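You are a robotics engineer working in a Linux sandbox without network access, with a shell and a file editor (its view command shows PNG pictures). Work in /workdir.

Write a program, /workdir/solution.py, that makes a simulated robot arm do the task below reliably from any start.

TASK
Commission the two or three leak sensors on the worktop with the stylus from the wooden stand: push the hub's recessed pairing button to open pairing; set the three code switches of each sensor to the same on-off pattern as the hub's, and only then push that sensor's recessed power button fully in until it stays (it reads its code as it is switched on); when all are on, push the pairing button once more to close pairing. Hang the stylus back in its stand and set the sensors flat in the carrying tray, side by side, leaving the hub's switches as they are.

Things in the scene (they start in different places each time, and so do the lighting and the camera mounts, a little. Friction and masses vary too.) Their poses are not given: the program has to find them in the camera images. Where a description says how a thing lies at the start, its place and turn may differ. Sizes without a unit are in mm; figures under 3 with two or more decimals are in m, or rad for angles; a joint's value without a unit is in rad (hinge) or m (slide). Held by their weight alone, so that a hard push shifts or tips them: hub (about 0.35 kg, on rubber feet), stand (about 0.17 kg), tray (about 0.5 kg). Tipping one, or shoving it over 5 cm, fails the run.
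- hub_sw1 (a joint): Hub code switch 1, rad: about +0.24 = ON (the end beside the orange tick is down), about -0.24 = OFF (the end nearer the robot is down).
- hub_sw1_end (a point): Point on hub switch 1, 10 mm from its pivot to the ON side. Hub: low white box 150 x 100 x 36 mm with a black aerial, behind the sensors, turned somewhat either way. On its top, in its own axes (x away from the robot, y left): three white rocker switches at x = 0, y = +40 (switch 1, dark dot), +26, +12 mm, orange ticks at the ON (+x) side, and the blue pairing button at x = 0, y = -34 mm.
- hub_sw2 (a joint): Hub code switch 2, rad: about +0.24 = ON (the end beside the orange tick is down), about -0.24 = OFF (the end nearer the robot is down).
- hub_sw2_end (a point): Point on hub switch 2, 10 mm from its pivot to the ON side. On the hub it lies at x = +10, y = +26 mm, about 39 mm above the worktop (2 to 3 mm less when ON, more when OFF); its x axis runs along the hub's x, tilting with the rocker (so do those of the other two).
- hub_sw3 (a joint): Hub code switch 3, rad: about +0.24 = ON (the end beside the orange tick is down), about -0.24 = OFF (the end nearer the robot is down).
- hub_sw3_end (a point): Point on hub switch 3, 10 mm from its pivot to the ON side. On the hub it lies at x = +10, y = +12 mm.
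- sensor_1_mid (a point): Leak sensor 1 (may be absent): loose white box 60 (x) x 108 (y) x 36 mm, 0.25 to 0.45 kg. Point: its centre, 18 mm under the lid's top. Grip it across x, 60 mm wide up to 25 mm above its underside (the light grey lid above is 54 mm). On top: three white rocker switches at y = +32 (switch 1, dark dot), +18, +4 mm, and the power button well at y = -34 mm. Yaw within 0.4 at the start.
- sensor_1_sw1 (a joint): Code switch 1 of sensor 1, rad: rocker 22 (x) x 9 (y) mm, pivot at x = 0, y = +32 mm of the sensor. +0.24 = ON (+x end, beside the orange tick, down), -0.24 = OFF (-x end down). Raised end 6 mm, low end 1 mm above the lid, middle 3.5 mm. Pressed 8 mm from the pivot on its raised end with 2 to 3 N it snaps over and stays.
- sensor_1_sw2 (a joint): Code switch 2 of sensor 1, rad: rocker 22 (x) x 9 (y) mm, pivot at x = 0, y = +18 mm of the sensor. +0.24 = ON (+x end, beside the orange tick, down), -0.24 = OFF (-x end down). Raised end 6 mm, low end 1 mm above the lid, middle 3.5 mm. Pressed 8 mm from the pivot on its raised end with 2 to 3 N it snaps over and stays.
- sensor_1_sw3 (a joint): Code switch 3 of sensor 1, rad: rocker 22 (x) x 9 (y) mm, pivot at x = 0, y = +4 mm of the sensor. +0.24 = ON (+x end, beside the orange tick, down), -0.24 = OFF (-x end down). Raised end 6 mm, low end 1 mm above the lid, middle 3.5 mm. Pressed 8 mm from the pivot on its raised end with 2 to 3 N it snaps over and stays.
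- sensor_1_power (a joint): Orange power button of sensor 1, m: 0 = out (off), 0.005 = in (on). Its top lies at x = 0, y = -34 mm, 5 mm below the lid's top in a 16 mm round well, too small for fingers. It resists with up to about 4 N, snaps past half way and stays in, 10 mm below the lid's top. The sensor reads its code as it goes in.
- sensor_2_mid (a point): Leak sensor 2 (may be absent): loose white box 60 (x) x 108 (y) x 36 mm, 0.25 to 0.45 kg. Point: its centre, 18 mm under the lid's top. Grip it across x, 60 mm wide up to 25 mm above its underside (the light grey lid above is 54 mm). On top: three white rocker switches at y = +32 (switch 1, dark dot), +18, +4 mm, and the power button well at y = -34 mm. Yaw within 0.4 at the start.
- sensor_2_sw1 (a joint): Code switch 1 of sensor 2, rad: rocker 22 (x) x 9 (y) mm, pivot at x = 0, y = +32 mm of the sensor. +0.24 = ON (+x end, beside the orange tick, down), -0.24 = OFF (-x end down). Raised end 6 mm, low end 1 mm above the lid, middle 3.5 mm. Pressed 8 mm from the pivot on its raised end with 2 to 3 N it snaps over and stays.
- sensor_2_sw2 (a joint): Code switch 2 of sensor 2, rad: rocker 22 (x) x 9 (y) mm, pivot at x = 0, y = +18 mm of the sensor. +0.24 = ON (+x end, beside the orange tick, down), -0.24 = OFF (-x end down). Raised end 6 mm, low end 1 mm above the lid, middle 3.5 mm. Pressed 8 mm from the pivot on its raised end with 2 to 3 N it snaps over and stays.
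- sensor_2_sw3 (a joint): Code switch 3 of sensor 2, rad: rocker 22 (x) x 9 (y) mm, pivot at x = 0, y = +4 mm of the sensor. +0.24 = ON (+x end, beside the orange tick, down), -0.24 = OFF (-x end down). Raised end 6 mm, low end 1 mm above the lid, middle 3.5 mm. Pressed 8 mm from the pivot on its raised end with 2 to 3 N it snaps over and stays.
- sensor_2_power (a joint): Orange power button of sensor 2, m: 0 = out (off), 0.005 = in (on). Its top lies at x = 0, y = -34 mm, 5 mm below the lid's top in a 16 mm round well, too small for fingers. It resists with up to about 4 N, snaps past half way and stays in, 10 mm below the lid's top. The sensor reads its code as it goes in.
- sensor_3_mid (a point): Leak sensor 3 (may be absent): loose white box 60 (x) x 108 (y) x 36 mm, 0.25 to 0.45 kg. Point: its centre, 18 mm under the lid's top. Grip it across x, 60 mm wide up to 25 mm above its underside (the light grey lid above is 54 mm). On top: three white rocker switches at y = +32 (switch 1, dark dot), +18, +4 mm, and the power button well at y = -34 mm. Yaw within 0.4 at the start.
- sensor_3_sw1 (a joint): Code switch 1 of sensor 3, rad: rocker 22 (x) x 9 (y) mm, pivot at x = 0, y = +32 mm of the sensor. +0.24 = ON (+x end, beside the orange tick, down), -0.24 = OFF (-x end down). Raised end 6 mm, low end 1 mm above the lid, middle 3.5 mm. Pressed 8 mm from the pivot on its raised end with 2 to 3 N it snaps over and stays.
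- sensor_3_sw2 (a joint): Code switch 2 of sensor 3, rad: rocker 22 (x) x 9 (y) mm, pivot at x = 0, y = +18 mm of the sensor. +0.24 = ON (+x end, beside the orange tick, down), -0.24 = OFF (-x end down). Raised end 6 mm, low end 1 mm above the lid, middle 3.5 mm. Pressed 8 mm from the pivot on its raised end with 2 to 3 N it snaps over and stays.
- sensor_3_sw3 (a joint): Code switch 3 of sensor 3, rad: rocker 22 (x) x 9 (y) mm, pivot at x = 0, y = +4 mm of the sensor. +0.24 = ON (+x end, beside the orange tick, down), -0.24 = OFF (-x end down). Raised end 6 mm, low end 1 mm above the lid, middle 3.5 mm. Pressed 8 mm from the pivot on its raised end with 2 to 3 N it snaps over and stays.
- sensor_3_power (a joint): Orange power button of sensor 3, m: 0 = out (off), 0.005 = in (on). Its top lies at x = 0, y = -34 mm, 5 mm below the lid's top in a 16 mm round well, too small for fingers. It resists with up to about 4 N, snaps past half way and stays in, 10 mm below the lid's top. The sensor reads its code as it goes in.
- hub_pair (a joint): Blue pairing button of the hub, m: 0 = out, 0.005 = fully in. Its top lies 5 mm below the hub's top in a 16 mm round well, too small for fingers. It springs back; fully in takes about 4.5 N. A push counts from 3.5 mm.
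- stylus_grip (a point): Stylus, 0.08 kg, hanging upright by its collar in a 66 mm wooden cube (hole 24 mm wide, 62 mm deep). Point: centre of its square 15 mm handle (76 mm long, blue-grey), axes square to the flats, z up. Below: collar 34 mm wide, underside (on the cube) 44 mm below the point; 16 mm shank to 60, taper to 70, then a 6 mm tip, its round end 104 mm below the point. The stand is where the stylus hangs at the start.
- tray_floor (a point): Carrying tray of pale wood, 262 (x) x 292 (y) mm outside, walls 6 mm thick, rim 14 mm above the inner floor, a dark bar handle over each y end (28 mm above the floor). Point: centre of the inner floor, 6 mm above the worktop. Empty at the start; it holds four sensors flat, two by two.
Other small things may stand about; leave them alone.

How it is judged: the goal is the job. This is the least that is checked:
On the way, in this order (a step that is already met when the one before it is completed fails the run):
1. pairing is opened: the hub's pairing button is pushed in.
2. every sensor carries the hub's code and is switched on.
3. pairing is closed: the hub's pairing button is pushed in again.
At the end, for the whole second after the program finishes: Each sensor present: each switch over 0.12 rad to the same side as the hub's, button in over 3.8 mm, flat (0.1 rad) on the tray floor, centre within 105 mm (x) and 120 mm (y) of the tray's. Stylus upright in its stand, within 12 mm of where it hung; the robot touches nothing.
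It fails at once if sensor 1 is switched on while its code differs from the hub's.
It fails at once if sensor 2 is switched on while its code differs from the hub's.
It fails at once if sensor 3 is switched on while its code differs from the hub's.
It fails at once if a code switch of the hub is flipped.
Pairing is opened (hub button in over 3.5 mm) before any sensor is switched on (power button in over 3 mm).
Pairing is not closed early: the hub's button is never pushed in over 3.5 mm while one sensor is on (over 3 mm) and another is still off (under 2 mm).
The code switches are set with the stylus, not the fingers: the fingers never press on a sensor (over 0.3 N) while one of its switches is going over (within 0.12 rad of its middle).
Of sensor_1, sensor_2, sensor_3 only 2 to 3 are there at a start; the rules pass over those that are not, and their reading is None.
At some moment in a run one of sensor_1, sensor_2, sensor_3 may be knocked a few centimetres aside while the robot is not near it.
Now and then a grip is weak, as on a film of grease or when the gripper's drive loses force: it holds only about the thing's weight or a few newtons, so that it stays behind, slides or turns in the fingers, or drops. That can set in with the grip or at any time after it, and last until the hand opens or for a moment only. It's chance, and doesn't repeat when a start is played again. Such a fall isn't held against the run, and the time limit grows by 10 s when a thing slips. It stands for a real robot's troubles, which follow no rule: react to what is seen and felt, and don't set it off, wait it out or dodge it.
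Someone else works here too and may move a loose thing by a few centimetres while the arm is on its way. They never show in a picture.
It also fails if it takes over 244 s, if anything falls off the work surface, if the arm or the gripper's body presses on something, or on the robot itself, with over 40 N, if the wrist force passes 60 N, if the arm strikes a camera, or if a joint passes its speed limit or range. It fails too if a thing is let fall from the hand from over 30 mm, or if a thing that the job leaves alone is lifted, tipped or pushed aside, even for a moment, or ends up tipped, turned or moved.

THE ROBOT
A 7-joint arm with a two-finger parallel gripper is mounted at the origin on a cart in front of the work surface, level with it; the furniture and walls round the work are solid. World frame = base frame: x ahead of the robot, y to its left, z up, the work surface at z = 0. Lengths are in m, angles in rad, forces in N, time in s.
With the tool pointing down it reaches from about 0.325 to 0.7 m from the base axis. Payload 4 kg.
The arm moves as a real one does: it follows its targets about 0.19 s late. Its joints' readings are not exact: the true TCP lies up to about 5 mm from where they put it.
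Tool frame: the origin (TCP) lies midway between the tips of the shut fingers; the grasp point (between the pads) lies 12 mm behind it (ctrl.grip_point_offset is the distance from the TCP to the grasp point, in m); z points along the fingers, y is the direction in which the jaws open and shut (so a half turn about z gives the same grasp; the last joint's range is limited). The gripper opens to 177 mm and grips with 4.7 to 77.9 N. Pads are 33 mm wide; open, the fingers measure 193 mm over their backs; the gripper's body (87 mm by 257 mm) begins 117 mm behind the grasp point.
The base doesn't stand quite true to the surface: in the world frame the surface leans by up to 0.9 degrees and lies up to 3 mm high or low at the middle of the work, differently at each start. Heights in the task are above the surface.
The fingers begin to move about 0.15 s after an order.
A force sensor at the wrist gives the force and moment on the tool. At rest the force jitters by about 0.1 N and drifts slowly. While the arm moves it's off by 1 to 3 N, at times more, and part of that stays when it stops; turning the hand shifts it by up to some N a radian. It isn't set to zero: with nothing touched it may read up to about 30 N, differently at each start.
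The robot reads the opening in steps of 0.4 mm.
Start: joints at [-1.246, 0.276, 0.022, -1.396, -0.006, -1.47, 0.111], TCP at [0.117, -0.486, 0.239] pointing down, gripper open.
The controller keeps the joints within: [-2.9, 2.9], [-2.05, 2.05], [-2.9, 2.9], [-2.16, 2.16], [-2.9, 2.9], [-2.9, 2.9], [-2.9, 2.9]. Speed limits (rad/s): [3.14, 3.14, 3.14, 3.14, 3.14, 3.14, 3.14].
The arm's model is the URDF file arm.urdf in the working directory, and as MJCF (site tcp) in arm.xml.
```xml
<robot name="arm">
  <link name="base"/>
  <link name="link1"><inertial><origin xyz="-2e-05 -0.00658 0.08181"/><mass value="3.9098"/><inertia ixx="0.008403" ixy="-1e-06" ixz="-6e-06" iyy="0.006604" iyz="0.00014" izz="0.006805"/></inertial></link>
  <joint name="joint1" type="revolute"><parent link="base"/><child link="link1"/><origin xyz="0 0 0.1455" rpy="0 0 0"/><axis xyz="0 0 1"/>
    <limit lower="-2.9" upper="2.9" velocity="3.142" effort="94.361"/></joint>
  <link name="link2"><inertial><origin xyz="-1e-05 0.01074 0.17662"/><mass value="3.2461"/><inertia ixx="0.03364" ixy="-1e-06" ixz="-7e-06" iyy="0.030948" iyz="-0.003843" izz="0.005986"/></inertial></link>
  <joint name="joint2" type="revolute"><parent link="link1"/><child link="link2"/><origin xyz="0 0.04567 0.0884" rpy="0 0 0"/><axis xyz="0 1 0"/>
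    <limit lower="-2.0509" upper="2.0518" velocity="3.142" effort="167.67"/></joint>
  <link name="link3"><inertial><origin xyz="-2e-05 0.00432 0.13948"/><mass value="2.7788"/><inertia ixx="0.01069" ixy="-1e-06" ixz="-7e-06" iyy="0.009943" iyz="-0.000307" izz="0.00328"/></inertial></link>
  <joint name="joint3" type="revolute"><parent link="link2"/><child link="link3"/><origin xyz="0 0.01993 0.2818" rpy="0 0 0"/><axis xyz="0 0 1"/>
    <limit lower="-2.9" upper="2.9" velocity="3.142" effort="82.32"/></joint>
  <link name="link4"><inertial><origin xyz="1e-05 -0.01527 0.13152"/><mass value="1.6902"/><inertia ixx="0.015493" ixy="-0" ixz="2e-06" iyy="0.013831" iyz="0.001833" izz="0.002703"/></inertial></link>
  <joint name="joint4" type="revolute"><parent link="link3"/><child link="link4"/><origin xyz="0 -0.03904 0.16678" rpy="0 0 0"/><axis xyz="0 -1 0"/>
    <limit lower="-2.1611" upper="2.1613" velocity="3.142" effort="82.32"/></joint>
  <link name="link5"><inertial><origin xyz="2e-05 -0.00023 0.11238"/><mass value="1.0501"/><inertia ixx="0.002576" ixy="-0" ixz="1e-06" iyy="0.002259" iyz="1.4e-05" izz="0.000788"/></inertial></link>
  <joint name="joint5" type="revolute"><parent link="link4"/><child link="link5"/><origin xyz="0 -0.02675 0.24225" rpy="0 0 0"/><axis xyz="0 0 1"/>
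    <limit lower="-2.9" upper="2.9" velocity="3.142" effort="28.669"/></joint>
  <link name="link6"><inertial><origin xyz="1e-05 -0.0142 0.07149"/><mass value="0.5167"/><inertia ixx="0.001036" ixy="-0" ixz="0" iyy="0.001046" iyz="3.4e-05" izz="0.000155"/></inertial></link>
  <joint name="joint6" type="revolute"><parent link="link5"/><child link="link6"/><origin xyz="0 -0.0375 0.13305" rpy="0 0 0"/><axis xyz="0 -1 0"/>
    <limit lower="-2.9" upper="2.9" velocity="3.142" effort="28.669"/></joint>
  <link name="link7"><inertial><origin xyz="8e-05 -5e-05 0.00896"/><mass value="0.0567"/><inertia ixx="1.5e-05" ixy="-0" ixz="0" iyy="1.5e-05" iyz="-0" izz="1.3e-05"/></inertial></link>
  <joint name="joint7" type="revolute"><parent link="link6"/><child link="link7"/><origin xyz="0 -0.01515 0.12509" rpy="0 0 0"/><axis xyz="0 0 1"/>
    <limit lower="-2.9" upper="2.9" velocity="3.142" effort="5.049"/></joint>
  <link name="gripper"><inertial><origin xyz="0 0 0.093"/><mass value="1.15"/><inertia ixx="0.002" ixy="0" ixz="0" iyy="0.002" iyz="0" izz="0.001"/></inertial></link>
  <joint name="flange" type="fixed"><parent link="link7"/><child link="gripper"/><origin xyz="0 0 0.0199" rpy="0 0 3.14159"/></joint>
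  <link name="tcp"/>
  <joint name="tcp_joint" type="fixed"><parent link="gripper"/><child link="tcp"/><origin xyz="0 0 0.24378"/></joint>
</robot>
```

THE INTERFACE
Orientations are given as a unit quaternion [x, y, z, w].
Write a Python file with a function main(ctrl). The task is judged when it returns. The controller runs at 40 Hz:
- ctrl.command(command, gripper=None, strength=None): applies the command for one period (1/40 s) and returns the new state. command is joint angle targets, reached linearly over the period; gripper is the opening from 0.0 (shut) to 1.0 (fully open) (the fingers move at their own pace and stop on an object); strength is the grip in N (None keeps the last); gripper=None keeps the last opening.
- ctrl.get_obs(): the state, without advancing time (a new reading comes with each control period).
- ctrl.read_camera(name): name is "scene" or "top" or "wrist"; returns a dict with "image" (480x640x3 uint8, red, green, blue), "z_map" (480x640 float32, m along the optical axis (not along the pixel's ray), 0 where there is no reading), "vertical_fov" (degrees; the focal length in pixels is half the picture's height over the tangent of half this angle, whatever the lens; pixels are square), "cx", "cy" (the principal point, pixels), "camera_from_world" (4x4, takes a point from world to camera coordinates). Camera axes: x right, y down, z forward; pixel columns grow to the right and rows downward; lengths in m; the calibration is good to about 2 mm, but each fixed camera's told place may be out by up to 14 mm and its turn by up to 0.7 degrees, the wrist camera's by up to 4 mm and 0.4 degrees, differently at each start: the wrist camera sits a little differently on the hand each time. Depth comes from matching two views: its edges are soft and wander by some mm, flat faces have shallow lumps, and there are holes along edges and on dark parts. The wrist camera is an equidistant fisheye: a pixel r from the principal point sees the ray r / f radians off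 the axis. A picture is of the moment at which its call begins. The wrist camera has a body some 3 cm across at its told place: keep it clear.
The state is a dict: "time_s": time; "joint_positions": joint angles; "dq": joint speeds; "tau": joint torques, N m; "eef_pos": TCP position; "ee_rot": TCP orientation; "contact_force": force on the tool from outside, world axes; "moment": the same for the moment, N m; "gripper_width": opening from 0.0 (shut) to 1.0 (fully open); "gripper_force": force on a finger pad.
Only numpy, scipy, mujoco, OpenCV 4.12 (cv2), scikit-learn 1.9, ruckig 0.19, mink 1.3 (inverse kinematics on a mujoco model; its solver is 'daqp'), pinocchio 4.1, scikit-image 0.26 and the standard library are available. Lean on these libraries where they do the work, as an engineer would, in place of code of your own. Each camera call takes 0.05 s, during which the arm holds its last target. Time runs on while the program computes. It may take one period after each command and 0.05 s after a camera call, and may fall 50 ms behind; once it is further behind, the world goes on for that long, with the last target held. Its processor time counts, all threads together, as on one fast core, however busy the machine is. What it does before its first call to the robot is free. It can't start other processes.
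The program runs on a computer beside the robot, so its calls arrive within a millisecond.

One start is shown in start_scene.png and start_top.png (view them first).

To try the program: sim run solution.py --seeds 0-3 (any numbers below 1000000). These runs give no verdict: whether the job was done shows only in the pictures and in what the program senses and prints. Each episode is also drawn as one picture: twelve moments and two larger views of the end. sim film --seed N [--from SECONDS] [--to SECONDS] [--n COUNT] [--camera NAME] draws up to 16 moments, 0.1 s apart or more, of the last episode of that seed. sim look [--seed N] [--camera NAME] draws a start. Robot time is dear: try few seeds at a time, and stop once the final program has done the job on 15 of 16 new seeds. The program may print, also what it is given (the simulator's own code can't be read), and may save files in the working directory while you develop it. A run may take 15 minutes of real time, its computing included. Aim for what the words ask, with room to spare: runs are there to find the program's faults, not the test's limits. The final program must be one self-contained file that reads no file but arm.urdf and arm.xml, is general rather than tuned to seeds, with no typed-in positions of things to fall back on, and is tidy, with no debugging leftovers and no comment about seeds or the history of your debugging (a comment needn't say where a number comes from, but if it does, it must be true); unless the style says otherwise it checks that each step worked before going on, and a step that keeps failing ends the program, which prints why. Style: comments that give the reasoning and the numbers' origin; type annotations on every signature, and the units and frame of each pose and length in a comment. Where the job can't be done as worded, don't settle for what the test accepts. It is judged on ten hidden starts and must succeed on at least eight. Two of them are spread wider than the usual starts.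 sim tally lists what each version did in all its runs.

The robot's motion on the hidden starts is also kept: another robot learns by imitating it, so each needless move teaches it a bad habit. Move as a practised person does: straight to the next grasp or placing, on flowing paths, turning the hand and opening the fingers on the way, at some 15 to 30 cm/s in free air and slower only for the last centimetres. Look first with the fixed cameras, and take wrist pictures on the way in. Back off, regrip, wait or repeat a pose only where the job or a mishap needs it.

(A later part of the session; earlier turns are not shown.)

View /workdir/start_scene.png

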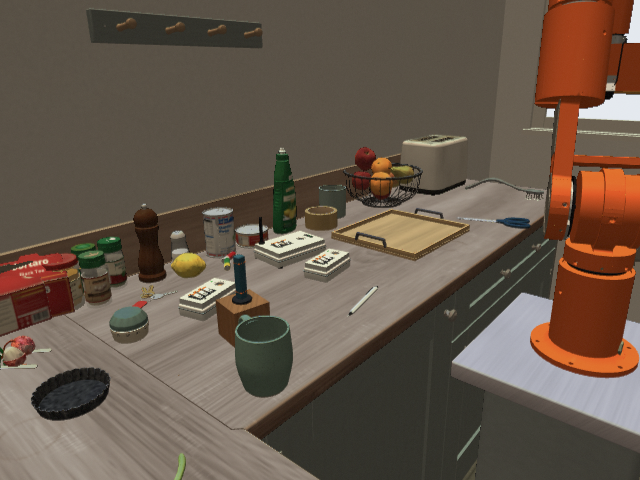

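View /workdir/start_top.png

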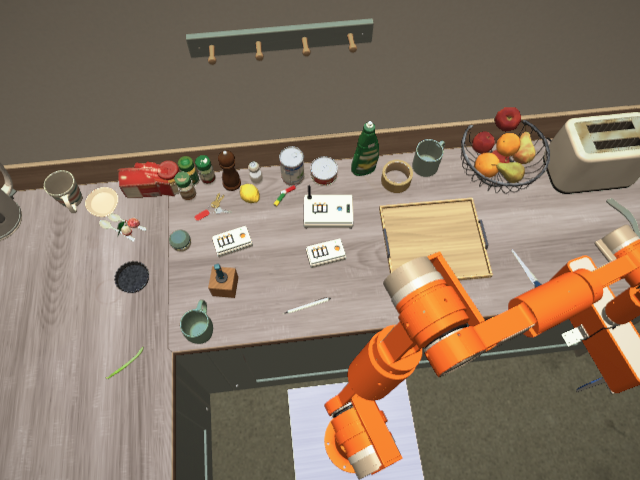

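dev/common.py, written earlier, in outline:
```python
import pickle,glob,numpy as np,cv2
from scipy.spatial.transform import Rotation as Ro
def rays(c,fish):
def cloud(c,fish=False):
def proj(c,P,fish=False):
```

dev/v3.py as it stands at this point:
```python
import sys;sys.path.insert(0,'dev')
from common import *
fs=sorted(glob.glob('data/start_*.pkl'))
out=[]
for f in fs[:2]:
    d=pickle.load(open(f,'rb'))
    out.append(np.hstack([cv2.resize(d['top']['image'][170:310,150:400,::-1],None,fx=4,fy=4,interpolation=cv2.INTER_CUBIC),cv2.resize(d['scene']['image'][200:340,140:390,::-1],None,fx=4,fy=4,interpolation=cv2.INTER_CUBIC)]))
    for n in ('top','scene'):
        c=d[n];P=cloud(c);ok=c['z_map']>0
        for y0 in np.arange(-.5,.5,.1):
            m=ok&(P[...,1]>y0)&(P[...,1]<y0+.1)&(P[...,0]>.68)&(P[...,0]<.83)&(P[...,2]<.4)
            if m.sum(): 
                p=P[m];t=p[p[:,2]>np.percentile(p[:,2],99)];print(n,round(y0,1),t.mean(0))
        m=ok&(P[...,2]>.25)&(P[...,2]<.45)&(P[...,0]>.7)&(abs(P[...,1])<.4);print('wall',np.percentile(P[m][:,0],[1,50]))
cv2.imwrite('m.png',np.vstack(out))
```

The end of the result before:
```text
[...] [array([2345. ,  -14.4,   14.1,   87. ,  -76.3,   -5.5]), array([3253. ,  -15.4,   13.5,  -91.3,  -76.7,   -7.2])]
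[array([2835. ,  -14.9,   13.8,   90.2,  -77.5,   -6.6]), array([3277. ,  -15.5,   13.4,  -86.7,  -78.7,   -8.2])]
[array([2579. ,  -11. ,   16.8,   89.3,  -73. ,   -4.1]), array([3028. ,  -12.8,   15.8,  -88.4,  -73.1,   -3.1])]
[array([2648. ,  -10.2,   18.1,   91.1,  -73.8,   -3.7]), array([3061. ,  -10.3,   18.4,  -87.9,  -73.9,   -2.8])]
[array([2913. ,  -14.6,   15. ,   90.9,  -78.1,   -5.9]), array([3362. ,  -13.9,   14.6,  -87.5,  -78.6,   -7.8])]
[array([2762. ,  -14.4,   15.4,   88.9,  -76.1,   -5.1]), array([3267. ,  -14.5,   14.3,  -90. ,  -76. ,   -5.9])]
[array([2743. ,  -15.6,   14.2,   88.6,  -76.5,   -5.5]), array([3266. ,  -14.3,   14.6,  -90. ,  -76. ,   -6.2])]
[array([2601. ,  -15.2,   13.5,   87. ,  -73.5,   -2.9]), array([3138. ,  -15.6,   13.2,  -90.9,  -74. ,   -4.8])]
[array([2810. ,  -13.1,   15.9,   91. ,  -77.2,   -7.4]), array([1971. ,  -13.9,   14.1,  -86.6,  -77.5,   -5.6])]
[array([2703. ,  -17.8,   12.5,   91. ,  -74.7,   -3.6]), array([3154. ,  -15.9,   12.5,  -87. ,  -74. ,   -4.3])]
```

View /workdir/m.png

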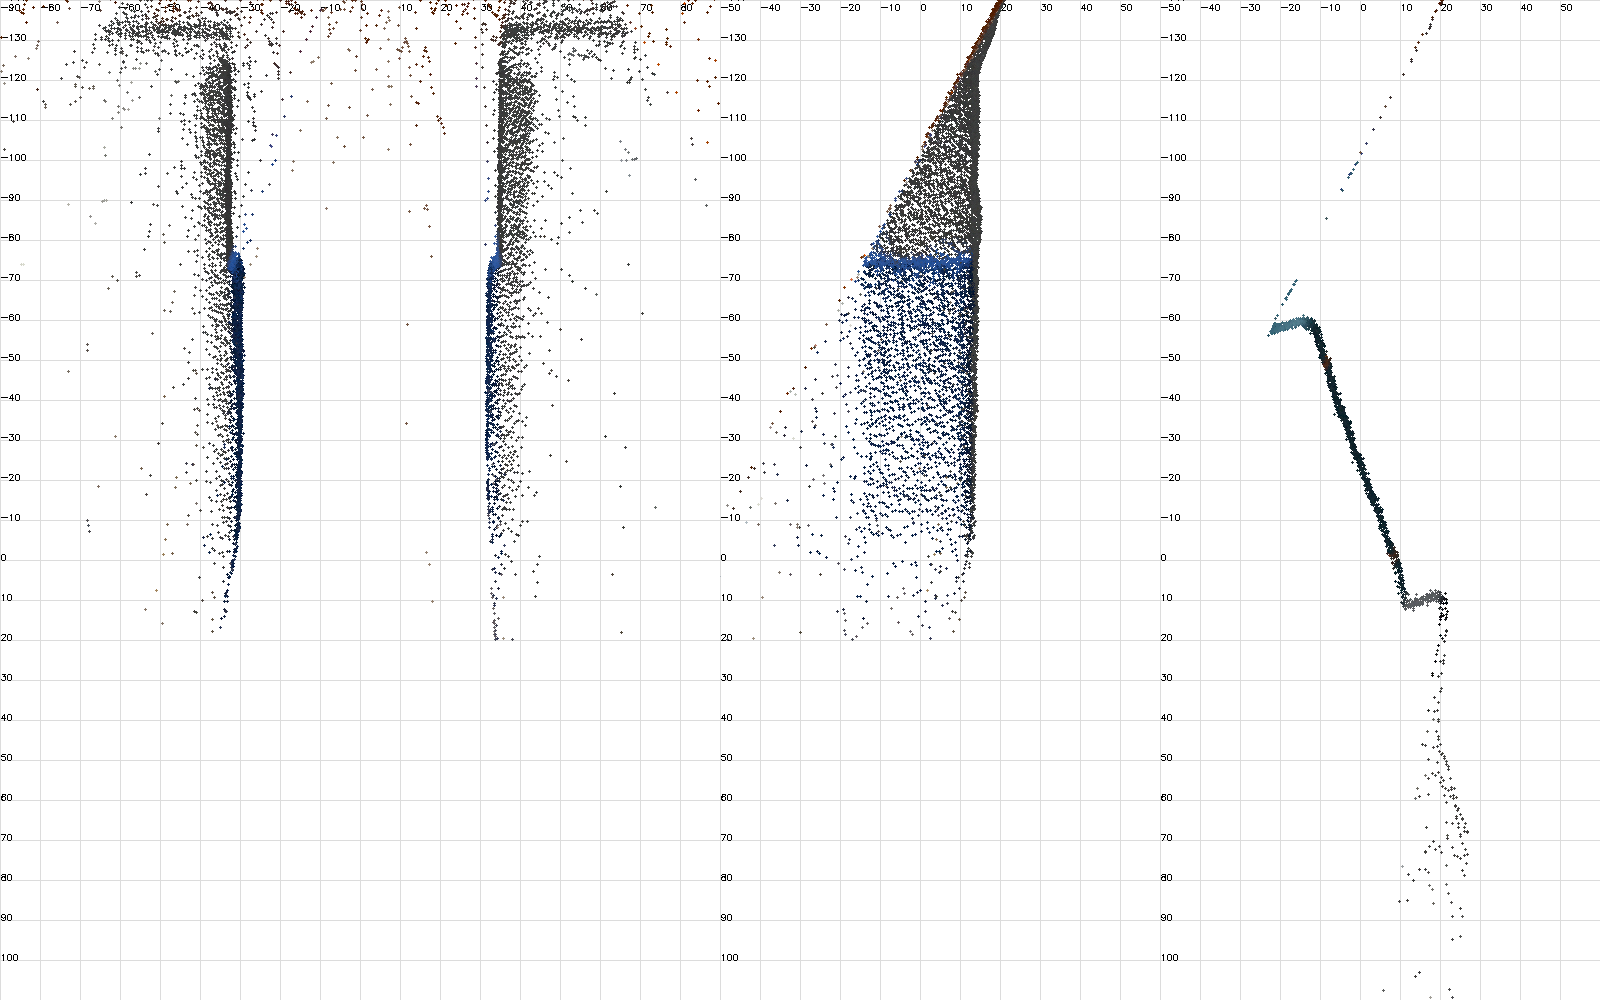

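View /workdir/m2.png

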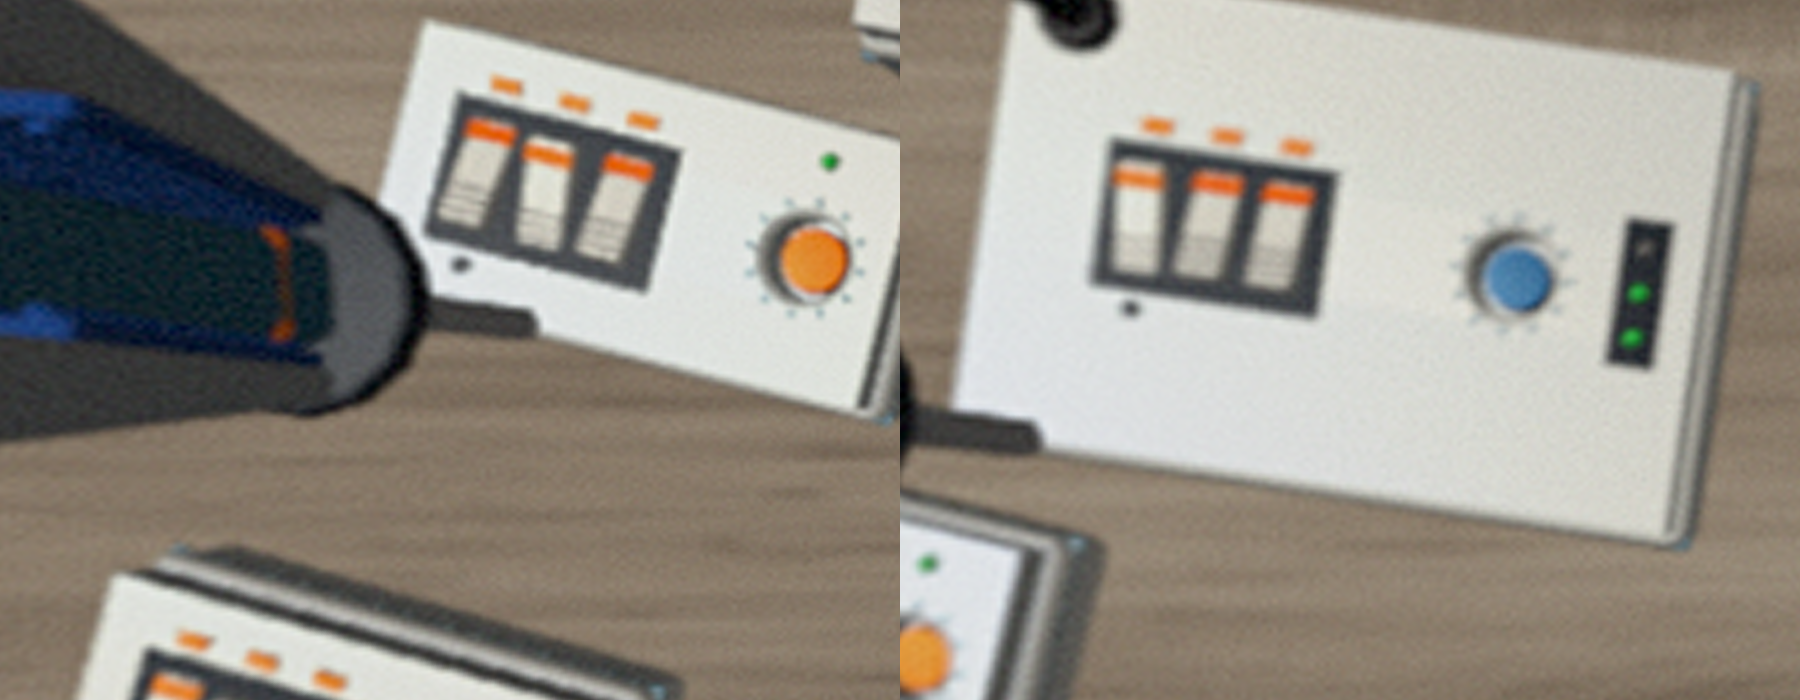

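```bash
cd /workdir; mkdir -p parts; cat > parts/a_head.py <<'E'
"""Commission the leak sensors with the stylus, hang it back and put the sensors in the tray.

The top camera gives the rough layout. Every grasp, press and placing is then aimed with wrist
pictures taken on the way in, ended by feel, and checked in the picture taken on the way out.

Units are m, rad, s and N. Frames:
  world  the robot's base frame, as the joint readings give it.
  tool   origin at the TCP, z along the fingers, y across the jaws; the wrist camera is on its +x side.
  thing  origin at the middle of a thing's top face, axes as in the task.
A "frame" is a 4 x 4 matrix from one of these to the world. A "hand pose" is
(x, y, z, heading, lean, roll): the TCP in the world, the bearing of the tool's x axis, the tilt of the
hand towards its camera side, and its tilt along the jaws.
"""
from __future__ import annotations

import time
from collections import deque
from dataclasses import dataclass, field
from functools import cache
from pathlib import Path
from typing import Any, Callable, Iterable

import cv2
import mink
import mujoco
import numpy as np
import ruckig
from scipy.spatial.transform import Rotation

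cv2.setNumThreads(1)  # All threads count against the control period, so more of them gain nothing.

Array = np.ndarray
MM = 1e-3
UP = np.array([0.0, 0.0, 1.0])

# ---------------------------------------------------------------------------------------------------
# Sizes from the task (m, thing frame unless said otherwise)
# ---------------------------------------------------------------------------------------------------
BOX_HEIGHT = 36 * MM  # hub and sensors alike
SENSOR_WIDTH = 60 * MM
ROCKER_PITCH = 14 * MM
BUTTON_Y = -34 * MM
BUTTON_OUT, BUTTON_IN = -5 * MM, -10 * MM  # height of a recessed button's top
STAND_SIZE = 66 * MM
HANDLE_WIDTH, HANDLE_LENGTH = 15 * MM, 76 * MM
COLLAR_RADIUS, COLLAR_THICKNESS = 17 * MM, 6 * MM
COLLAR_TO_TIP = 66 * MM  # from the collar's top face to the end of the tip
TIP_RADIUS = 3 * MM
TRAY_FLOOR, TRAY_RIM, TRAY_HANDLE = 6 * MM, 20 * MM, 34 * MM  # heights above the worktop
FULL_OPENING = 177 * MM
PAD_TO_TCP = 11.5 * MM  # the grasp point lies this far behind the TCP


class Mishap(Exception):
    """A step did not work, and may be tried again."""


class GiveUp(Exception):
    """The job cannot go on."""


def make_frame(rotation: Array, origin: Array) -> Array:
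    """4 x 4 frame from a rotation matrix and an origin (m)."""
    frame = np.eye(4)
    frame[:3, :3], frame[:3, 3] = rotation, origin
    return frame


def turned(angle: float) -> Array:
    """Rotation matrix of `angle` (rad) about z."""
    cos, sin = np.cos(angle), np.sin(angle)
    return np.array([[cos, -sin, 0.0], [sin, cos, 0.0], [0.0, 0.0, 1.0]])


def out_of(frame: Array, points: Any) -> Array:
    """Points (m) given in `frame`, expressed in its parent."""
    return np.asarray(points) @ frame[:3, :3].T + frame[:3, 3]


def into(frame: Array, points: Any) -> Array:
    """Points (m) given in the parent of `frame`, expressed in it."""
    return (np.asarray(points) - frame[:3, 3]) @ frame[:3, :3]


def fit_plane(points: Array, bands: Iterable[float]) -> Array:
    """(a, b, c) of z = a x + b y + c through `points` (m), refitted to those within each of `bands` (m)."""
    basis = np.c_[points[:, :2], np.ones(len(points))]
    plane = np.array([0.0, 0.0, np.median(points[:, 2])])
    for band in bands:
        near = np.abs(basis @ plane - points[:, 2]) < band
        if near.sum() >= 3:
            plane = np.linalg.lstsq(basis[near], points[near, 2], rcond=None)[0]
    return plane


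E
cat > parts/b_view.py <<'E'
# ---------------------------------------------------------------------------------------------------
# Pictures
# ---------------------------------------------------------------------------------------------------
@cache
def pixel_rays(focal: float, cx: float, cy: float, fisheye: bool) -> Array:
    """Ray of every pixel in the camera frame, scaled to z = 1; arguments in pixels."""
    u, v = np.meshgrid((np.arange(640) - cx) / focal, (np.arange(480) - cy) / focal)
    angle = np.maximum(np.hypot(u, v), 1e-9)
    stretch = np.tan(angle) / angle if fisheye else 1.0
    return np.dstack([u * stretch, v * stretch, np.ones_like(u)]).astype(np.float32)


class View:
    """One picture with its depth, placed in the world."""

    def __init__(self, shot: dict[str, Any], camera: Array, tool: Array | None = None) -> None:
        """`camera` is the camera's frame; `tool` is the tool's frame, given for wrist pictures only."""
        self.image: Array = shot["image"]
        self.camera, self.tool = camera, tool
        self.wrist = tool is not None
        self.focal = 240 / np.tan(np.radians(shot["vertical_fov"]) / 2)
        self.centre = np.array([shot["cx"], shot["cy"]])
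        self.rays = pixel_rays(self.focal, shot["cx"], shot["cy"], self.wrist)
        # The median fills pinholes; the far camera's depth is noisy enough to need the wider one.
        self.depth: Array = cv2.medianBlur(shot["z_map"], 3 if self.wrist else 5)

    def cloud(self, frame: Array, window: Any = np.s_[:, :]) -> Array:
        """The point (m, in `frame`) seen by each pixel of `window`; NaN where depth is missing."""
        depth = self.depth[window]
        local = self.rays[window] * np.where(depth > 0, depth, np.nan)[..., None]
        return cv2.transform(local, (np.linalg.inv(frame) @ self.camera)[:3])

    def project(self, frame: Array, points: Any) -> Array:
        """Pixel (column, row) of `points` (m, in `frame`)."""
        local = out_of(np.linalg.inv(self.camera) @ frame, points).astype(np.float32)
        off_axis = np.maximum(np.hypot(local[..., 0], local[..., 1]), 1e-9)
        reach = np.arctan2(off_axis, local[..., 2]) if self.wrist else off_axis / local[..., 2]
        return (local[..., :2] * (self.focal * reach / off_axis)[..., None] + self.centre).astype(np.float32)

    def patch(self, frame: Array, low: Any, high: Any) -> tuple[Array, Array]:
        """Points (m, in `frame`) and colours of what is seen inside the block from `low` to `high`."""
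        corners = np.stack(np.meshgrid(*np.linspace(low, high, 3).T), axis=-1).reshape(-1, 3)
        pixels = np.clip(self.project(frame, corners), 0, (638, 478)).astype(int)
        (left, top), (right, bottom) = pixels.min(axis=0), pixels.max(axis=0)
        window = np.s_[top:bottom + 2, left:right + 2]
        points = self.cloud(frame, window)
        inside = cv2.inRange(points, tuple(map(float, low)), tuple(map(float, high))) > 0
        inside &= self.depth[window] > 0
        return points[inside], self.image[window][inside].astype(np.float32)

    def flatten(self, frame: Array, half: Array, cell: float) -> tuple[Array, Array]:
        """The picture laid on the xy plane of `frame`: rows along x, columns along y.

        `half` is the number of cells of size `cell` (m) on either side of the origin. Returns each cell's
        colour and the height (m, in `frame`) of what is seen there: above zero where something hides the
        plane, below zero where one sees through it, NaN where nothing is known.
        """
        x, y = np.meshgrid(*(np.arange(-n, n + 1) * cell for n in half), indexing="ij")
        pixels = self.project(frame, np.dstack([x, y, np.zeros_like(x)]))
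        colour = cv2.remap(self.image, pixels, None, cv2.INTER_LINEAR).astype(np.float32) + 1
        depth = cv2.remap(self.depth, pixels, None, cv2.INTER_NEAREST)
        rays = cv2.remap(self.rays, pixels, None, cv2.INTER_NEAREST)
        to_z = (np.linalg.inv(frame) @ self.camera)[2].astype(np.float32)
        return colour, np.where(depth > 0, rays @ to_z[:3] * depth + to_z[3], np.nan)


def level_top_view(shot: dict[str, Any]) -> View:
    """The top camera's picture, with its told pose corrected so that the worktop lies at z = 0."""
    view = View(shot, np.linalg.inv(shot["camera_from_world"]))
    points = view.cloud(np.eye(4), np.s_[::4, ::4]).reshape(-1, 3)
    radius = np.hypot(points[:, 0], points[:, 1])
    points = points[(np.abs(points[:, 2]) < 0.04) & (points[:, 0] > 0.3) & (radius < 0.85)]
    a, b, c = fit_plane(points, (15 * MM, 8 * MM, 5 * MM))
    middle = points.mean(axis=0) * (1, 1, 0)
    worktop = make_frame(Rotation.from_rotvec([b, -a, 0]).as_matrix(), middle + UP * (middle @ (a, b, 0) + c))
    view.camera = make_frame(np.eye(3), middle) @ np.linalg.inv(worktop) @ view.camera
    return view


def mount_error(view: View) -> Array:
    """Shift (m, tool frame) that puts the open blue pads, as `view` shows them, where they really are."""
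    points, colour = view.patch(view.tool, (-0.03, -0.11, -0.09), (0.03, 0.11, 0.01))
    red, green, blue = colour.T
    points = points[(blue > 1.4 * green) & (blue > 2 * red) & (blue > 25)]
    middles = []
    for pad in (points[points[:, 1] > 0], points[points[:, 1] < 0]):
        if len(pad) < 300:
            return np.zeros(3)
        across, upper_end = np.percentile(pad[:, 0], (2, 98)).mean(), np.percentile(pad[:, 2], 2)
        middles.append((across, np.median(pad[:, 1]), upper_end))
    # The pads are symmetric about the tool's z axis, and begin 75.5 mm behind the TCP (mean of pictures).
    return np.array([0.0, 0.0, -75.5 * MM]) - np.mean(middles, axis=0)


def is_white(colour: Array) -> Array:
    """Which colours are a lid's white, in light or shade."""
    least, most = colour.min(axis=-1), colour.max(axis=-1)
    return (least > 0.72 * most) & (least > 70)


def is_brown(colour: Array) -> Array:
    """Which colours are the stand's wood: far redder than the worktop, and not yellow."""
    red, green, blue = np.moveaxis(colour, -1, 0)
    return (red > 1.8 * blue) & (red > 1.25 * green) & (red < 2.2 * green)


def is_teal(colour: Array) -> Array:
    """Which colours are the stylus handle's blue-grey, which is greener than the pads' blue."""
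    red, green, blue = np.moveaxis(colour, -1, 0)
    return (green > 1.25 * red) & (blue > 0.98 * green) & (blue < 1.6 * green) & (blue > 15)


E
cat > parts/c_things.py <<'E'
# ---------------------------------------------------------------------------------------------------
# Finding things: their top faces are matched, as drawings, against the flattened picture
# ---------------------------------------------------------------------------------------------------
class Drawing:
    """A top face as a map of weights: positive where a cue is expected, negative where it must be absent."""

    def __init__(self, half_x: float, half_y: float, cell: float) -> None:
        """Half sizes and cell size in mm."""
        self.half, self.cell = np.array([half_x, half_y]) * MM, cell * MM
        self.x, self.y = np.meshgrid(*(np.arange(-h, h + cell / 2, cell) for h in (half_x, half_y)), indexing="ij")
        self.weights = np.zeros(self.x.shape, np.float32)

    def rectangle(self, x: float, y: float, size_x: float, size_y: float, weight: float) -> Drawing:
        """Paint a rectangle centred at (x, y); lengths in mm, thing frame."""
        return self._paint(np.maximum(np.abs(self.x - x) - size_x / 2, np.abs(self.y - y) - size_y / 2), weight)

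    def disc(self, x: float, y: float, diameter: float, weight: float) -> Drawing:
        """Paint a disc centred at (x, y); lengths in mm, thing frame."""
        return self._paint(np.hypot(self.x - x, self.y - y) - diameter / 2, weight)

    def _paint(self, outside: Array, weight: float) -> Drawing:
        """Paint where the distance `outside` (mm) is negative, with a soft edge one cell wide."""
        self.weights += np.clip(0.5 - outside * MM / self.cell, 0, 1) * (weight - self.weights)
        return self

    def turned(self, yaw: float, half: Array) -> Array:
        """The weights turned by `yaw` (rad) on a grid of `half` cells either side of the middle."""
        middle = (np.array(self.weights.shape[::-1]) - 1) / 2
        warp = cv2.getRotationMatrix2D(tuple(middle), np.degrees(yaw), 1.0)
        warp[:, 2] += half[::-1] - middle
        return cv2.warpAffine(self.weights, warp, tuple(2 * half[::-1] + 1))


@dataclass
class Match:
    """Where a drawing fits best."""

    frame: Array
    agreement: float  # -1 to 1, over the part in sight
    in_sight: float  # share of the drawing that is not hidden


def peak_offset(scores: Array, index: int) -> float:
    """Sub-step position of the peak at `index`, from the parabola through it and its neighbours."""
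    if not 0 < index < len(scores) - 1:
        return 0.0
    before, peak, after = scores[index - 1:index + 2]
    return float(np.clip((after - before) / max(2 * (2 * peak - before - after), 1e-9), -0.5, 0.5))


def match(view: View, frame: Array, drawing: Drawing, cue: Callable[[Array, Array], Array], reach: Any,
          yaws: Array, taken: Iterable[Array] = ()) -> Match:
    """Best fit of `drawing` within `reach` (m, along x and y) of `frame`, turned by one of `yaws` (rad).

    `cue` maps colour and height to -1 .. 1, with 0 for what is hidden. Fits centred on one of the places
    `taken` (m, world) by other things are passed over.
    """
    cell = drawing.cell
    extents = [np.abs(turned(yaw)[:2, :2]) @ drawing.half for yaw in yaws]
    half = np.ceil(np.max(extents, axis=0) / cell).astype(int)
    play = np.ceil(np.broadcast_to(reach, 2) / cell).astype(int)
    seen = cue(*view.flatten(frame, half + play, cell)).astype(np.float32)
    stamps = [drawing.turned(yaw, half) for yaw in yaws]
    scores = np.array([cv2.matchTemplate(seen, stamp, cv2.TM_CCORR) for stamp in stamps])
    rows, columns = np.indices(scores.shape[1:])
    for place in taken:
        row, column = into(frame, place)[:2] / cell + play
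        scores[:, np.hypot(rows - row, columns - column) * cell < 0.7 * SENSOR_WIDTH] = 0
    k, i, j = np.unravel_index(np.argmax(scores), scores.shape)
    shift = (np.array([i + peak_offset(scores[k, :, j], i), j + peak_offset(scores[k, i], j)]) - play) * cell
    yaw = np.interp(k + peak_offset(scores.max(axis=(1, 2)), k), np.arange(len(yaws)), yaws)
    weight = np.abs(stamps[k])
    in_sight = max(weight[seen[i:i + weight.shape[0], j:j + weight.shape[1]] != 0].sum(), 1.0)
    return Match(frame @ make_frame(turned(yaw), np.r_[shift, 0]), scores[k, i, j] / in_sight, in_sight / weight.sum())


@dataclass(frozen=True)
class Kind:
    """What a sort of thing looks like from above."""

    name: str
    size: tuple[float, float]  # m along x and y
    height: float  # m of the matched face above the worktop
    outline: Drawing  # finds the thing
    marks: Drawing | None = None  # pins it down by colour alone, whose edges are sharper than depth's
    has_colour: Callable[[Array], Array] = is_white
    panel_y: float = 0.0  # m, thing frame: the middle rocker of a box


def box_kind(name: str, size_x: float, size_y: float, panel_y: float) -> Kind:
    """Hub or sensor; arguments in mm. The lid's markings were measured in wrist pictures."""
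    lid_x, lid_y = size_x - 6, size_y - 6
    outline = Drawing(lid_x / 2 + 9, lid_y / 2 + 9, 2).rectangle(0, 0, lid_x + 14, lid_y + 14, -1.5)
    outline.rectangle(0, 0, lid_x, lid_y, 1).rectangle(0, panel_y, 29, 46, -2).rectangle(0, panel_y, 22, 38, 0)
    outline.disc(0, BUTTON_Y / MM, 17, -4)
    marks = Drawing(24, 54, 0.75).rectangle(0, panel_y, 29, 46, -1).disc(0, BUTTON_Y / MM, 17.5, -1)
    marks.disc(-18.5, panel_y + 14, 4, -1)
    for tick_y in (panel_y - 14, panel_y, panel_y + 14):
        marks.rectangle(18.5, tick_y, 3, 6.5, -1)
    return Kind(name, (size_x * MM, size_y * MM), BOX_HEIGHT, outline, marks, is_white, panel_y * MM)


HUB = box_kind("hub", 100, 150, 26)
SENSOR = box_kind("sensor", 60, 108, 18)
STAND = Kind("stand", (STAND_SIZE, STAND_SIZE), STAND_SIZE,
             Drawing(44, 44, 2).rectangle(0, 0, 84, 84, -1).rectangle(0, 0, 66, 66, 1).disc(0, 0, 36, 0),
             Drawing(36, 36, 0.75).rectangle(0, 0, 66, 66, 1).disc(0, 0, 24, 0), is_brown)
TRAY = Kind("tray", (0.262, 0.292), TRAY_RIM,
            Drawing(156, 171, 3).rectangle(0, 0, 302, 332, -1).rectangle(0, 0, 262, 292, 1)
            .rectangle(0, 0, 214, 244, 0))


def outline_cue(kind: Kind, tolerance: float) -> Callable[[Array, Array], Array]:
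    """Cue for a top face: the kind's colour, within `tolerance` (m) of the plane."""
    def face(colour: Array, height: Array) -> Array:
        on_face = (height > -tolerance) & kind.has_colour(colour)
        if on_face.any():  # A dark panel is as colourless as a white lid, so brightness must count too.
            on_face &= colour[..., 1] > 0.6 * np.percentile(colour[..., 1][on_face], 70)
        return np.where(height < tolerance, np.where(on_face, 1, -1), 0)

    def tray(colour: Array, height: Array) -> Array:
        # Its floor is too low to trust depth alone, so its yellowness against the worktop counts as well.
        yellow, above = 1 - colour[..., 2] / colour[..., 0], height + TRAY_RIM
        low = np.abs(above) < TRAY_RIM + tolerance
        if not low.any():
            return np.zeros_like(height)
        worktop_yellow, worktop = np.percentile(yellow[low], 20), np.percentile(above[low], 20)
        both = (np.clip((yellow - worktop_yellow) / 0.16, 0, 1) + np.clip((above - worktop) / (8 * MM), 0, 1))
        return np.where(above < TRAY_RIM + tolerance, np.where(low, both - 1, -1), 0)

    return tray if kind is TRAY else face


def marks_cue(kind: Kind) -> Callable[[Array, Array], Array]:
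    """Cue that passes zero half-way across the edges in a top face's colour."""
    def cue(colour: Array, height: Array) -> Array:
        on_face = (np.abs(height) < 4 * MM) & kind.has_colour(colour)
        if not on_face.any():
            return np.zeros_like(height)
        unlike = np.abs(colour / np.median(colour[on_face], axis=0) - 1).max(axis=-1)
        # Rockers stand 6 mm proud; what is higher hides the face, and so does its blurred rim.
        hidden = cv2.dilate(np.uint8(height > 9 * MM), np.ones((3, 3), np.uint8)) > 0
        return np.where(hidden | (colour.max(axis=-1) < 2), 0, np.clip((0.35 - unlike) / 0.25, -1, 1))

    return cue


@dataclass(eq=False)
class Thing:
    """A thing on the worktop, as last seen."""

    kind: Kind
    frame: Array
    seen_close: bool = False  # whether the wrist camera has had it
    # For rockers 1 to 3: evidence (m) that each is ON (positive) or OFF (negative), see `read_rockers`.
    evidence: Array = field(default_factory=lambda: np.zeros(3))

    @property
    def place(self) -> Array:
        """Middle of the top face (m, world)."""
        return self.frame[:3, 3]

    @property
    def yaw(self) -> float:
        """Bearing of the thing's x axis (rad, world)."""
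        return float(np.arctan2(self.frame[1, 0], self.frame[0, 0]))

    def rocker_y(self, index: int) -> float:
        """Place (m, thing frame) of rocker `index`, counted from 0 at the dark dot."""
        return self.kind.panel_y + (1 - index) * ROCKER_PITCH


GOOD_MATCH = 0.55  # True things agree by 0.7 or more, the best look-alikes by about 0.4.


def search_worktop(view: View, kind: Kind, yaws: Array, others: Iterable[Thing]) -> Thing | None:
    """Look for a thing all over the arm's reach in a top picture, apart from the `others`."""
    middle = make_frame(np.eye(3), np.array([0.52, 0.0, kind.height]))  # of the reach, not of any thing
    found = match(view, middle, kind.outline, outline_cue(kind, 12 * MM), (0.25, 0.56), yaws,
                  [other.place for other in others])
    return Thing(kind, found.frame) if found.agreement > GOOD_MATCH and found.in_sight > 0.4 else None


def sight(view: View, thing: Thing, others: Iterable[Thing], reach: float = 0.06, turn: float = 0.5) -> bool:
    """Update `thing` from a wrist picture, searching `reach` (m) and `turn` (rad) round its last pose."""
    kind, frame = thing.kind, thing.frame
    yaws = np.linspace(-turn, turn, 2 * int(np.ceil(turn / (0.06 if kind is TRAY else 0.12))) + 1)
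    tolerance = (7 if thing.seen_close else 12) * MM
    found = match(view, frame, kind.outline, outline_cue(kind, tolerance), reach, yaws,
                  [other.place for other in others if other.kind in (HUB, SENSOR) and kind is SENSOR])
    if found.agreement < GOOD_MATCH or found.in_sight < 0.35:
        return False
    frame = found.frame
    inner = np.array(kind.size) / 2 - (20 if kind is TRAY else 6) * MM
    level = TRAY_FLOOR - TRAY_RIM if kind is TRAY else 0.0
    points, colour = view.patch(frame, np.r_[-inner, level - 12 * MM], np.r_[inner, level + 12 * MM])
    if kind is not TRAY:
        rockers = (np.abs(points[:, 0]) < 16 * MM) & (np.abs(points[:, 1] - kind.panel_y) < 25 * MM)
        points = points[kind.has_colour(colour) & ~rockers]
    if len(points) < 100:
        return False
    frame = frame @ make_frame(np.eye(3), UP * (np.median(points[:, 2]) - level))
    if kind.marks is not None:
        frame = match(view, frame, kind.marks, marks_cue(kind), 4 * MM, np.linspace(-0.09, 0.09, 7)).frame
    thing.frame, thing.seen_close = frame, True
    return True


def read_rockers(view: View, box: Thing) -> Array:
    """For each rocker, how much higher (m) its -x half stands than its +x half; 0 if it is partly hidden.

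    A tilt of 0.24 rad makes that about +3 mm when ON and -3 mm when OFF.
    """
    cell = 1 * MM
    # The plane through the rockers' middles, 3.5 mm above the lid, keeps parallax small.
    panel = box.frame @ make_frame(np.eye(3), np.array([0.0, box.kind.panel_y, 3.5 * MM]))
    _, height = view.flatten(panel, np.array([14, 22]), cell)
    # Depth bleeds a few millimetres round whatever is in front.
    height[cv2.dilate(np.uint8(height > 6 * MM), np.ones((7, 7), np.uint8)) > 0] = np.nan
    readings = np.zeros(3)
    for index in range(3):
        middle = 22 + round((box.rocker_y(index) - box.kind.panel_y) / cell)
        halves = [height[rows, middle - 3:middle + 4] for rows in (np.s_[5:11], np.s_[18:24])]
        if all(np.isfinite(half).mean() > 0.5 for half in halves):
            readings[index] = np.nanmedian(halves[0]) - np.nanmedian(halves[1])
    return readings


E
cat > parts/d_stylus.py <<'E'
# ---------------------------------------------------------------------------------------------------
# The stylus
# ---------------------------------------------------------------------------------------------------
@dataclass
class Hold:
    """How the stylus sits in the hand."""

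    tip: Array  # m, tool frame: centre of the tip's round end
    lean: float  # rad from the tool's z axis towards its x axis; a hand leaning so much holds it upright

    @property
    def axis(self) -> Array:
        """Unit vector from handle to tip (tool frame)."""
        return np.array([np.sin(self.lean), 0.0, np.cos(self.lean)])


def find_hold(view: View) -> Hold | None:
    """The stylus between the pads, from the depth of the handle's front face and the collar's top."""
    points, colour = view.patch(view.tool, (-0.04, -4.5 * MM, -0.1), (0.07, 4.5 * MM, 0.06))
    profile = points[:, ::2]  # The jaws leave it free only in the tool's xz plane.
    handle = face = profile[is_teal(colour)]
    for band in (6 * MM, 3 * MM, 1.5 * MM, 1.5 * MM):
        if len(face) < 60:
            return None
        line = cv2.fitLine(face / MM, cv2.DIST_L1, 0, 0.01, 0.001).ravel()
        along, origin = line[:2] * np.sign(line[1]), line[2:] * MM
        front = np.array([along[1], -along[0]])
        face = handle[np.abs((handle - origin) @ front) < band]
    if len(face) < 60:
        return None
    run, ahead = (profile - origin) @ along, (profile - origin) @ front
    lower_end = np.percentile((face - origin) @ along, 98)
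    collar = (ahead > 2.5 * MM) & (ahead < 7.5 * MM) & (np.abs(run - lower_end) < 10 * MM)
    if collar.sum() < 10:
        return None
    x, z = origin + along * (np.median(run[collar]) + COLLAR_TO_TIP - TIP_RADIUS) - front * HANDLE_WIDTH / 2
    return Hold(np.array([x, 0.0, z]), float(np.arctan2(*along)))


def find_tip(view: View, hold: Hold) -> Array | None:
    """The tip (m, tool frame) moved on to its dark outline in the picture; None without a light background."""
    cell, half = 0.25 * MM, np.array([64, 40])
    sight_line = hold.tip - into(view.tool, view.camera[:3, 3])
    sight_line /= np.linalg.norm(sight_line)
    across = np.cross(sight_line, hold.axis)
    across /= np.linalg.norm(across)
    screen = make_frame(np.column_stack([np.cross(across, sight_line), across, sight_line]), hold.tip)
    grey = view.flatten(view.tool @ screen, half, cell)[0].max(axis=-1)
    x, y = np.meshgrid(*(np.arange(-n, n + 1) * cell for n in (24, 24)), indexing="ij")
    outside = np.hypot(np.maximum(x, 0), y) - TIP_RADIUS  # a rod that ends in a half ball
    rod, halo = outside < -0.8 * MM, (outside > 0.8 * MM) & (outside < 2.5 * MM)
    stamp = np.float32(np.clip(outside / cell, -0.5, 0.5) - 0.5)
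    halfway = (np.percentile(grey, 5) + np.median(grey)) / 2
    weights = np.float32(np.where(outside < 0, -1.0, np.where(outside < 2.5 * MM, 1.0, 0.0)))
    scores = cv2.matchTemplate(np.float32(np.clip(grey / halfway - 1, -0.25, 0.25)), weights, cv2.TM_CCORR)
    i, j = np.unravel_index(np.argmax(scores), scores.shape)
    there = grey[i:i + x.shape[0], j:j + x.shape[1]]
    if np.percentile(there[halo], 5) < 1.4 * np.percentile(there[rod], 90):
        return None
    return out_of(screen, np.r_[(np.array([i, j]) + 24 - half) * cell, 0])


def find_hanging_stylus(view: View, stand: Thing) -> tuple[Array, float] | None:
    """Centre of the collar's top (m, world) and bearing of a flat of the handle (rad, world)."""
    points, colour = view.patch(stand.frame, (-0.02, -0.02, 0.015), (0.02, 0.02, 0.074))
    flats = points[is_teal(colour), :2]
    if len(flats) < 80:
        return None
    towards_camera = into(stand.frame, view.camera[:3, 3])[:2]
    start = np.median(flats, axis=0) - towards_camera / np.linalg.norm(towards_camera) * HANDLE_WIDTH / 2
    return start, flats


E
cat parts/[a-d]_*.py > dev/S.py
cat > dev/t1.py <<'E'
import sys;sys.path.insert(0,'dev')
from common import glob,pickle,Ro
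from S import *
np.set_printoptions(precision=4,suppress=True,linewidth=170)
ims=[]
for f in sorted(glob.glob('data/start_*.pkl')):
    d=pickle.load(open(f,'rb'));t0=time.time();v=level_top_view(d['top']);th=[];im=v.image[...,::-1].copy();s=''
    for kind in (HUB,STAND,TRAY,SENSOR,SENSOR,SENSOR,SENSOR):
        yaws=np.arange(-.8,.81,.16) if kind is not TRAY else np.arange(-.5,.51,.1)
        m=match(v,make_frame(np.eye(3),np.array([.52,0,kind.height])),kind.outline,outline_cue(kind,.012),(.25,.56),yaws,[t.place for t in th if kind is SENSOR])
        t=Thing(kind,m.frame);th.append(t);s+=f'{kind.name} {m.agreement:.2f}/{m.in_sight:.2f} ({t.place[0]:.2f},{t.place[1]:.2f},{t.yaw:.2f}) '
        c=np.array([[1,1,0],[1,-1,0],[-1,-1,0],[-1,1,0]])*np.r_[kind.size,0]/2
        cv2.polylines(im,[np.int32(v.project(m.frame,c))],True,(0,255,0) if m.agreement>.55 else (0,0,255))
    print(s,round(time.time()-t0,2));ims.append(im[120:360,120:560])
cv2.imwrite('m.png',np.vstack([np.hstack(ims[i:i+4]) for i in range(0,12,4)]))
E
python dev/t1.py
```

View /workdir/m.png

```text
hub 0.70/1.00 (0.67,-0.12,-0.04) stand 0.94/0.89 (0.46,0.33,-0.20) tray 0.67/0.63 (0.45,-0.35,-0.02) sensor 0.73/1.00 (0.50,0.16,0.28) sensor 0.70/1.00 (0.63,0.19,-0.47) sensor 0.67/1.00 (0.56,-0.01,0.12) sensor 0.34/0.86 (0.65,0.44,-0.80)  0.41
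hub 0.74/1.00 (0.66,-0.03,-0.19) stand 0.80/0.90 (0.48,0.32,0.03) tray 0.68/0.73 (0.50,-0.28,-0.10) sensor 0.70/1.00 (0.58,0.27,-0.03) sensor 0.73/1.00 (0.47,0.15,-0.27) sensor 0.69/1.00 (0.57,0.10,-0.25) sensor 0.32/0.99 (0.64,0.46,-0.20)  0.39
hub 0.68/1.00 (0.54,-0.03,-0.35) stand 0.89/0.85 (0.49,0.42,-0.10) tray 0.67/0.80 (0.52,-0.29,-0.01) sensor 0.75/1.00 (0.45,0.26,0.30) sensor 0.61/1.00 (0.62,0.22,-0.26) sensor 0.31/1.00 (0.60,0.27,0.80) sensor 0.31/0.92 (0.61,0.46,0.48)  0.37
hub 0.72/1.00 (0.60,-0.11,-0.26) stand 0.72/0.90 (0.47,0.41,-0.26) tray 0.64/0.75 (0.49,-0.37,-0.06) sensor 0.71/1.00 (0.45,0.25,-0.01) sensor 0.68/1.00 (0.54,0.20,-0.23) sensor 0.65/1.00 (0.45,0.08,-0.45) sensor 0.38/0.83 (0.65,0.45,-0.71)  0.36
hub 0.76/1.00 (0.58,0.09,-0.14) stand 0.84/0.91 (0.45,0.41,0.39) tray 0.65/0.77 (0.48,-0.33,-0.02) sensor 0.72/1.00 (0.44,-0.09,-0.27) sensor 0.69/1.00 (0.59,0.31,0.29) sensor 0.69/1.00 (0.48,0.27,-0.16) sensor 0.39/0.69 (0.38,0.39,-0.03)  0.37
hub 0.72/0.99 (0.68,-0.02,0.19) stand 0.84/0.88 (0.46,0.32,0.38) tray 0.59/0.71 (0.44,-0.26,0.04) sensor 0.69/1.00 (0.51,0.03,-0.26) sensor 0.69/1.00 (0.48,0.20,-0.13) sensor 0.64/1.00 (0.62,0.15,-0.11) sensor 0.31/1.00 (0.62,0.20,-0.06)  0.38
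hub 0.74/1.00 (0.59,-0.01,0.16) stand 0.89/0.87 (0.47,0.38,-0.30) tray 0.62/0.78 (0.50,-0.32,0.01) sensor 0.79/1.00 (0.56,0.27,-0.16) sensor 0.70/1.00 (0.46,0.07,0.16) sensor 0.58/1.00 (0.41,0.21,0.36) sensor 0.29/1.00 (0.45,0.23,0.30)  0.38
hub 0.68/1.00 (0.59,-0.04,-0.09) stand 0.74/0.90 (0.47,0.38,0.31) tray 0.66/0.71 (0.48,-0.33,-0.00) sensor 0.73/1.00 (0.42,0.12,0.14) sensor 0.50/1.00 (0.53,0.24,-0.03) sensor 0.29/1.00 (0.57,0.24,-0.19) sensor 0.35/0.81 (0.37,0.42,-0.42)  0.37
hub 0.70/1.00 (0.64,0.00,0.20) stand 0.85/0.89 (0.51,0.39,0.14) tray 0.62/0.74 (0.50,-0.34,0.01) sensor 0.77/1.00 (0.46,0.25,-0.13) sensor 0.66/1.00 (0.64,0.17,-0.04) sensor 0.64/1.00 (0.49,0.01,0.04) sensor 0.28/1.00 (0.46,0.30,0.38)  0.37
hub 0.62/1.00 (0.65,-0.07,-0.17) stand 0.91/0.86 (0.48,0.38,-0.12) tray 0.67/0.75 (0.48,-0.31,-0.13) sensor 0.75/1.00 (0.43,0.23,0.30) sensor 0.68/1.00 (0.60,0.27,-0.18) sensor 0.61/1.00 (0.47,-0.01,-0.31) sensor 0.34/0.99 (0.63,0.44,-0.80)  0.38
hub 0.74/1.00 (0.62,0.06,0.04) stand 0.79/0.89 (0.47,0.38,0.35) tray 0.65/0.77 (0.54,-0.31,0.01) sensor 0.73/1.00 (0.49,0.14,0.33) sensor 0.56/1.00 (0.54,0.27,0.39) sensor 0.30/1.00 (0.48,0.18,0.25) sensor 0.34/0.84 (0.41,0.43,-0.80)  0.38
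hub 0.69/1.00 (0.62,-0.05,0.03) stand 0.82/0.89 (0.48,0.36,-0.07) tray 0.64/0.70 (0.44,-0.30,-0.07) sensor 0.75/1.00 (0.40,0.19,0.14) sensor 0.68/1.00 (0.62,0.14,-0.18) sensor 0.65/1.00 (0.48,-0.01,-0.20) sensor 0.34/1.00 (0.59,0.45,0.37)  0.38
```

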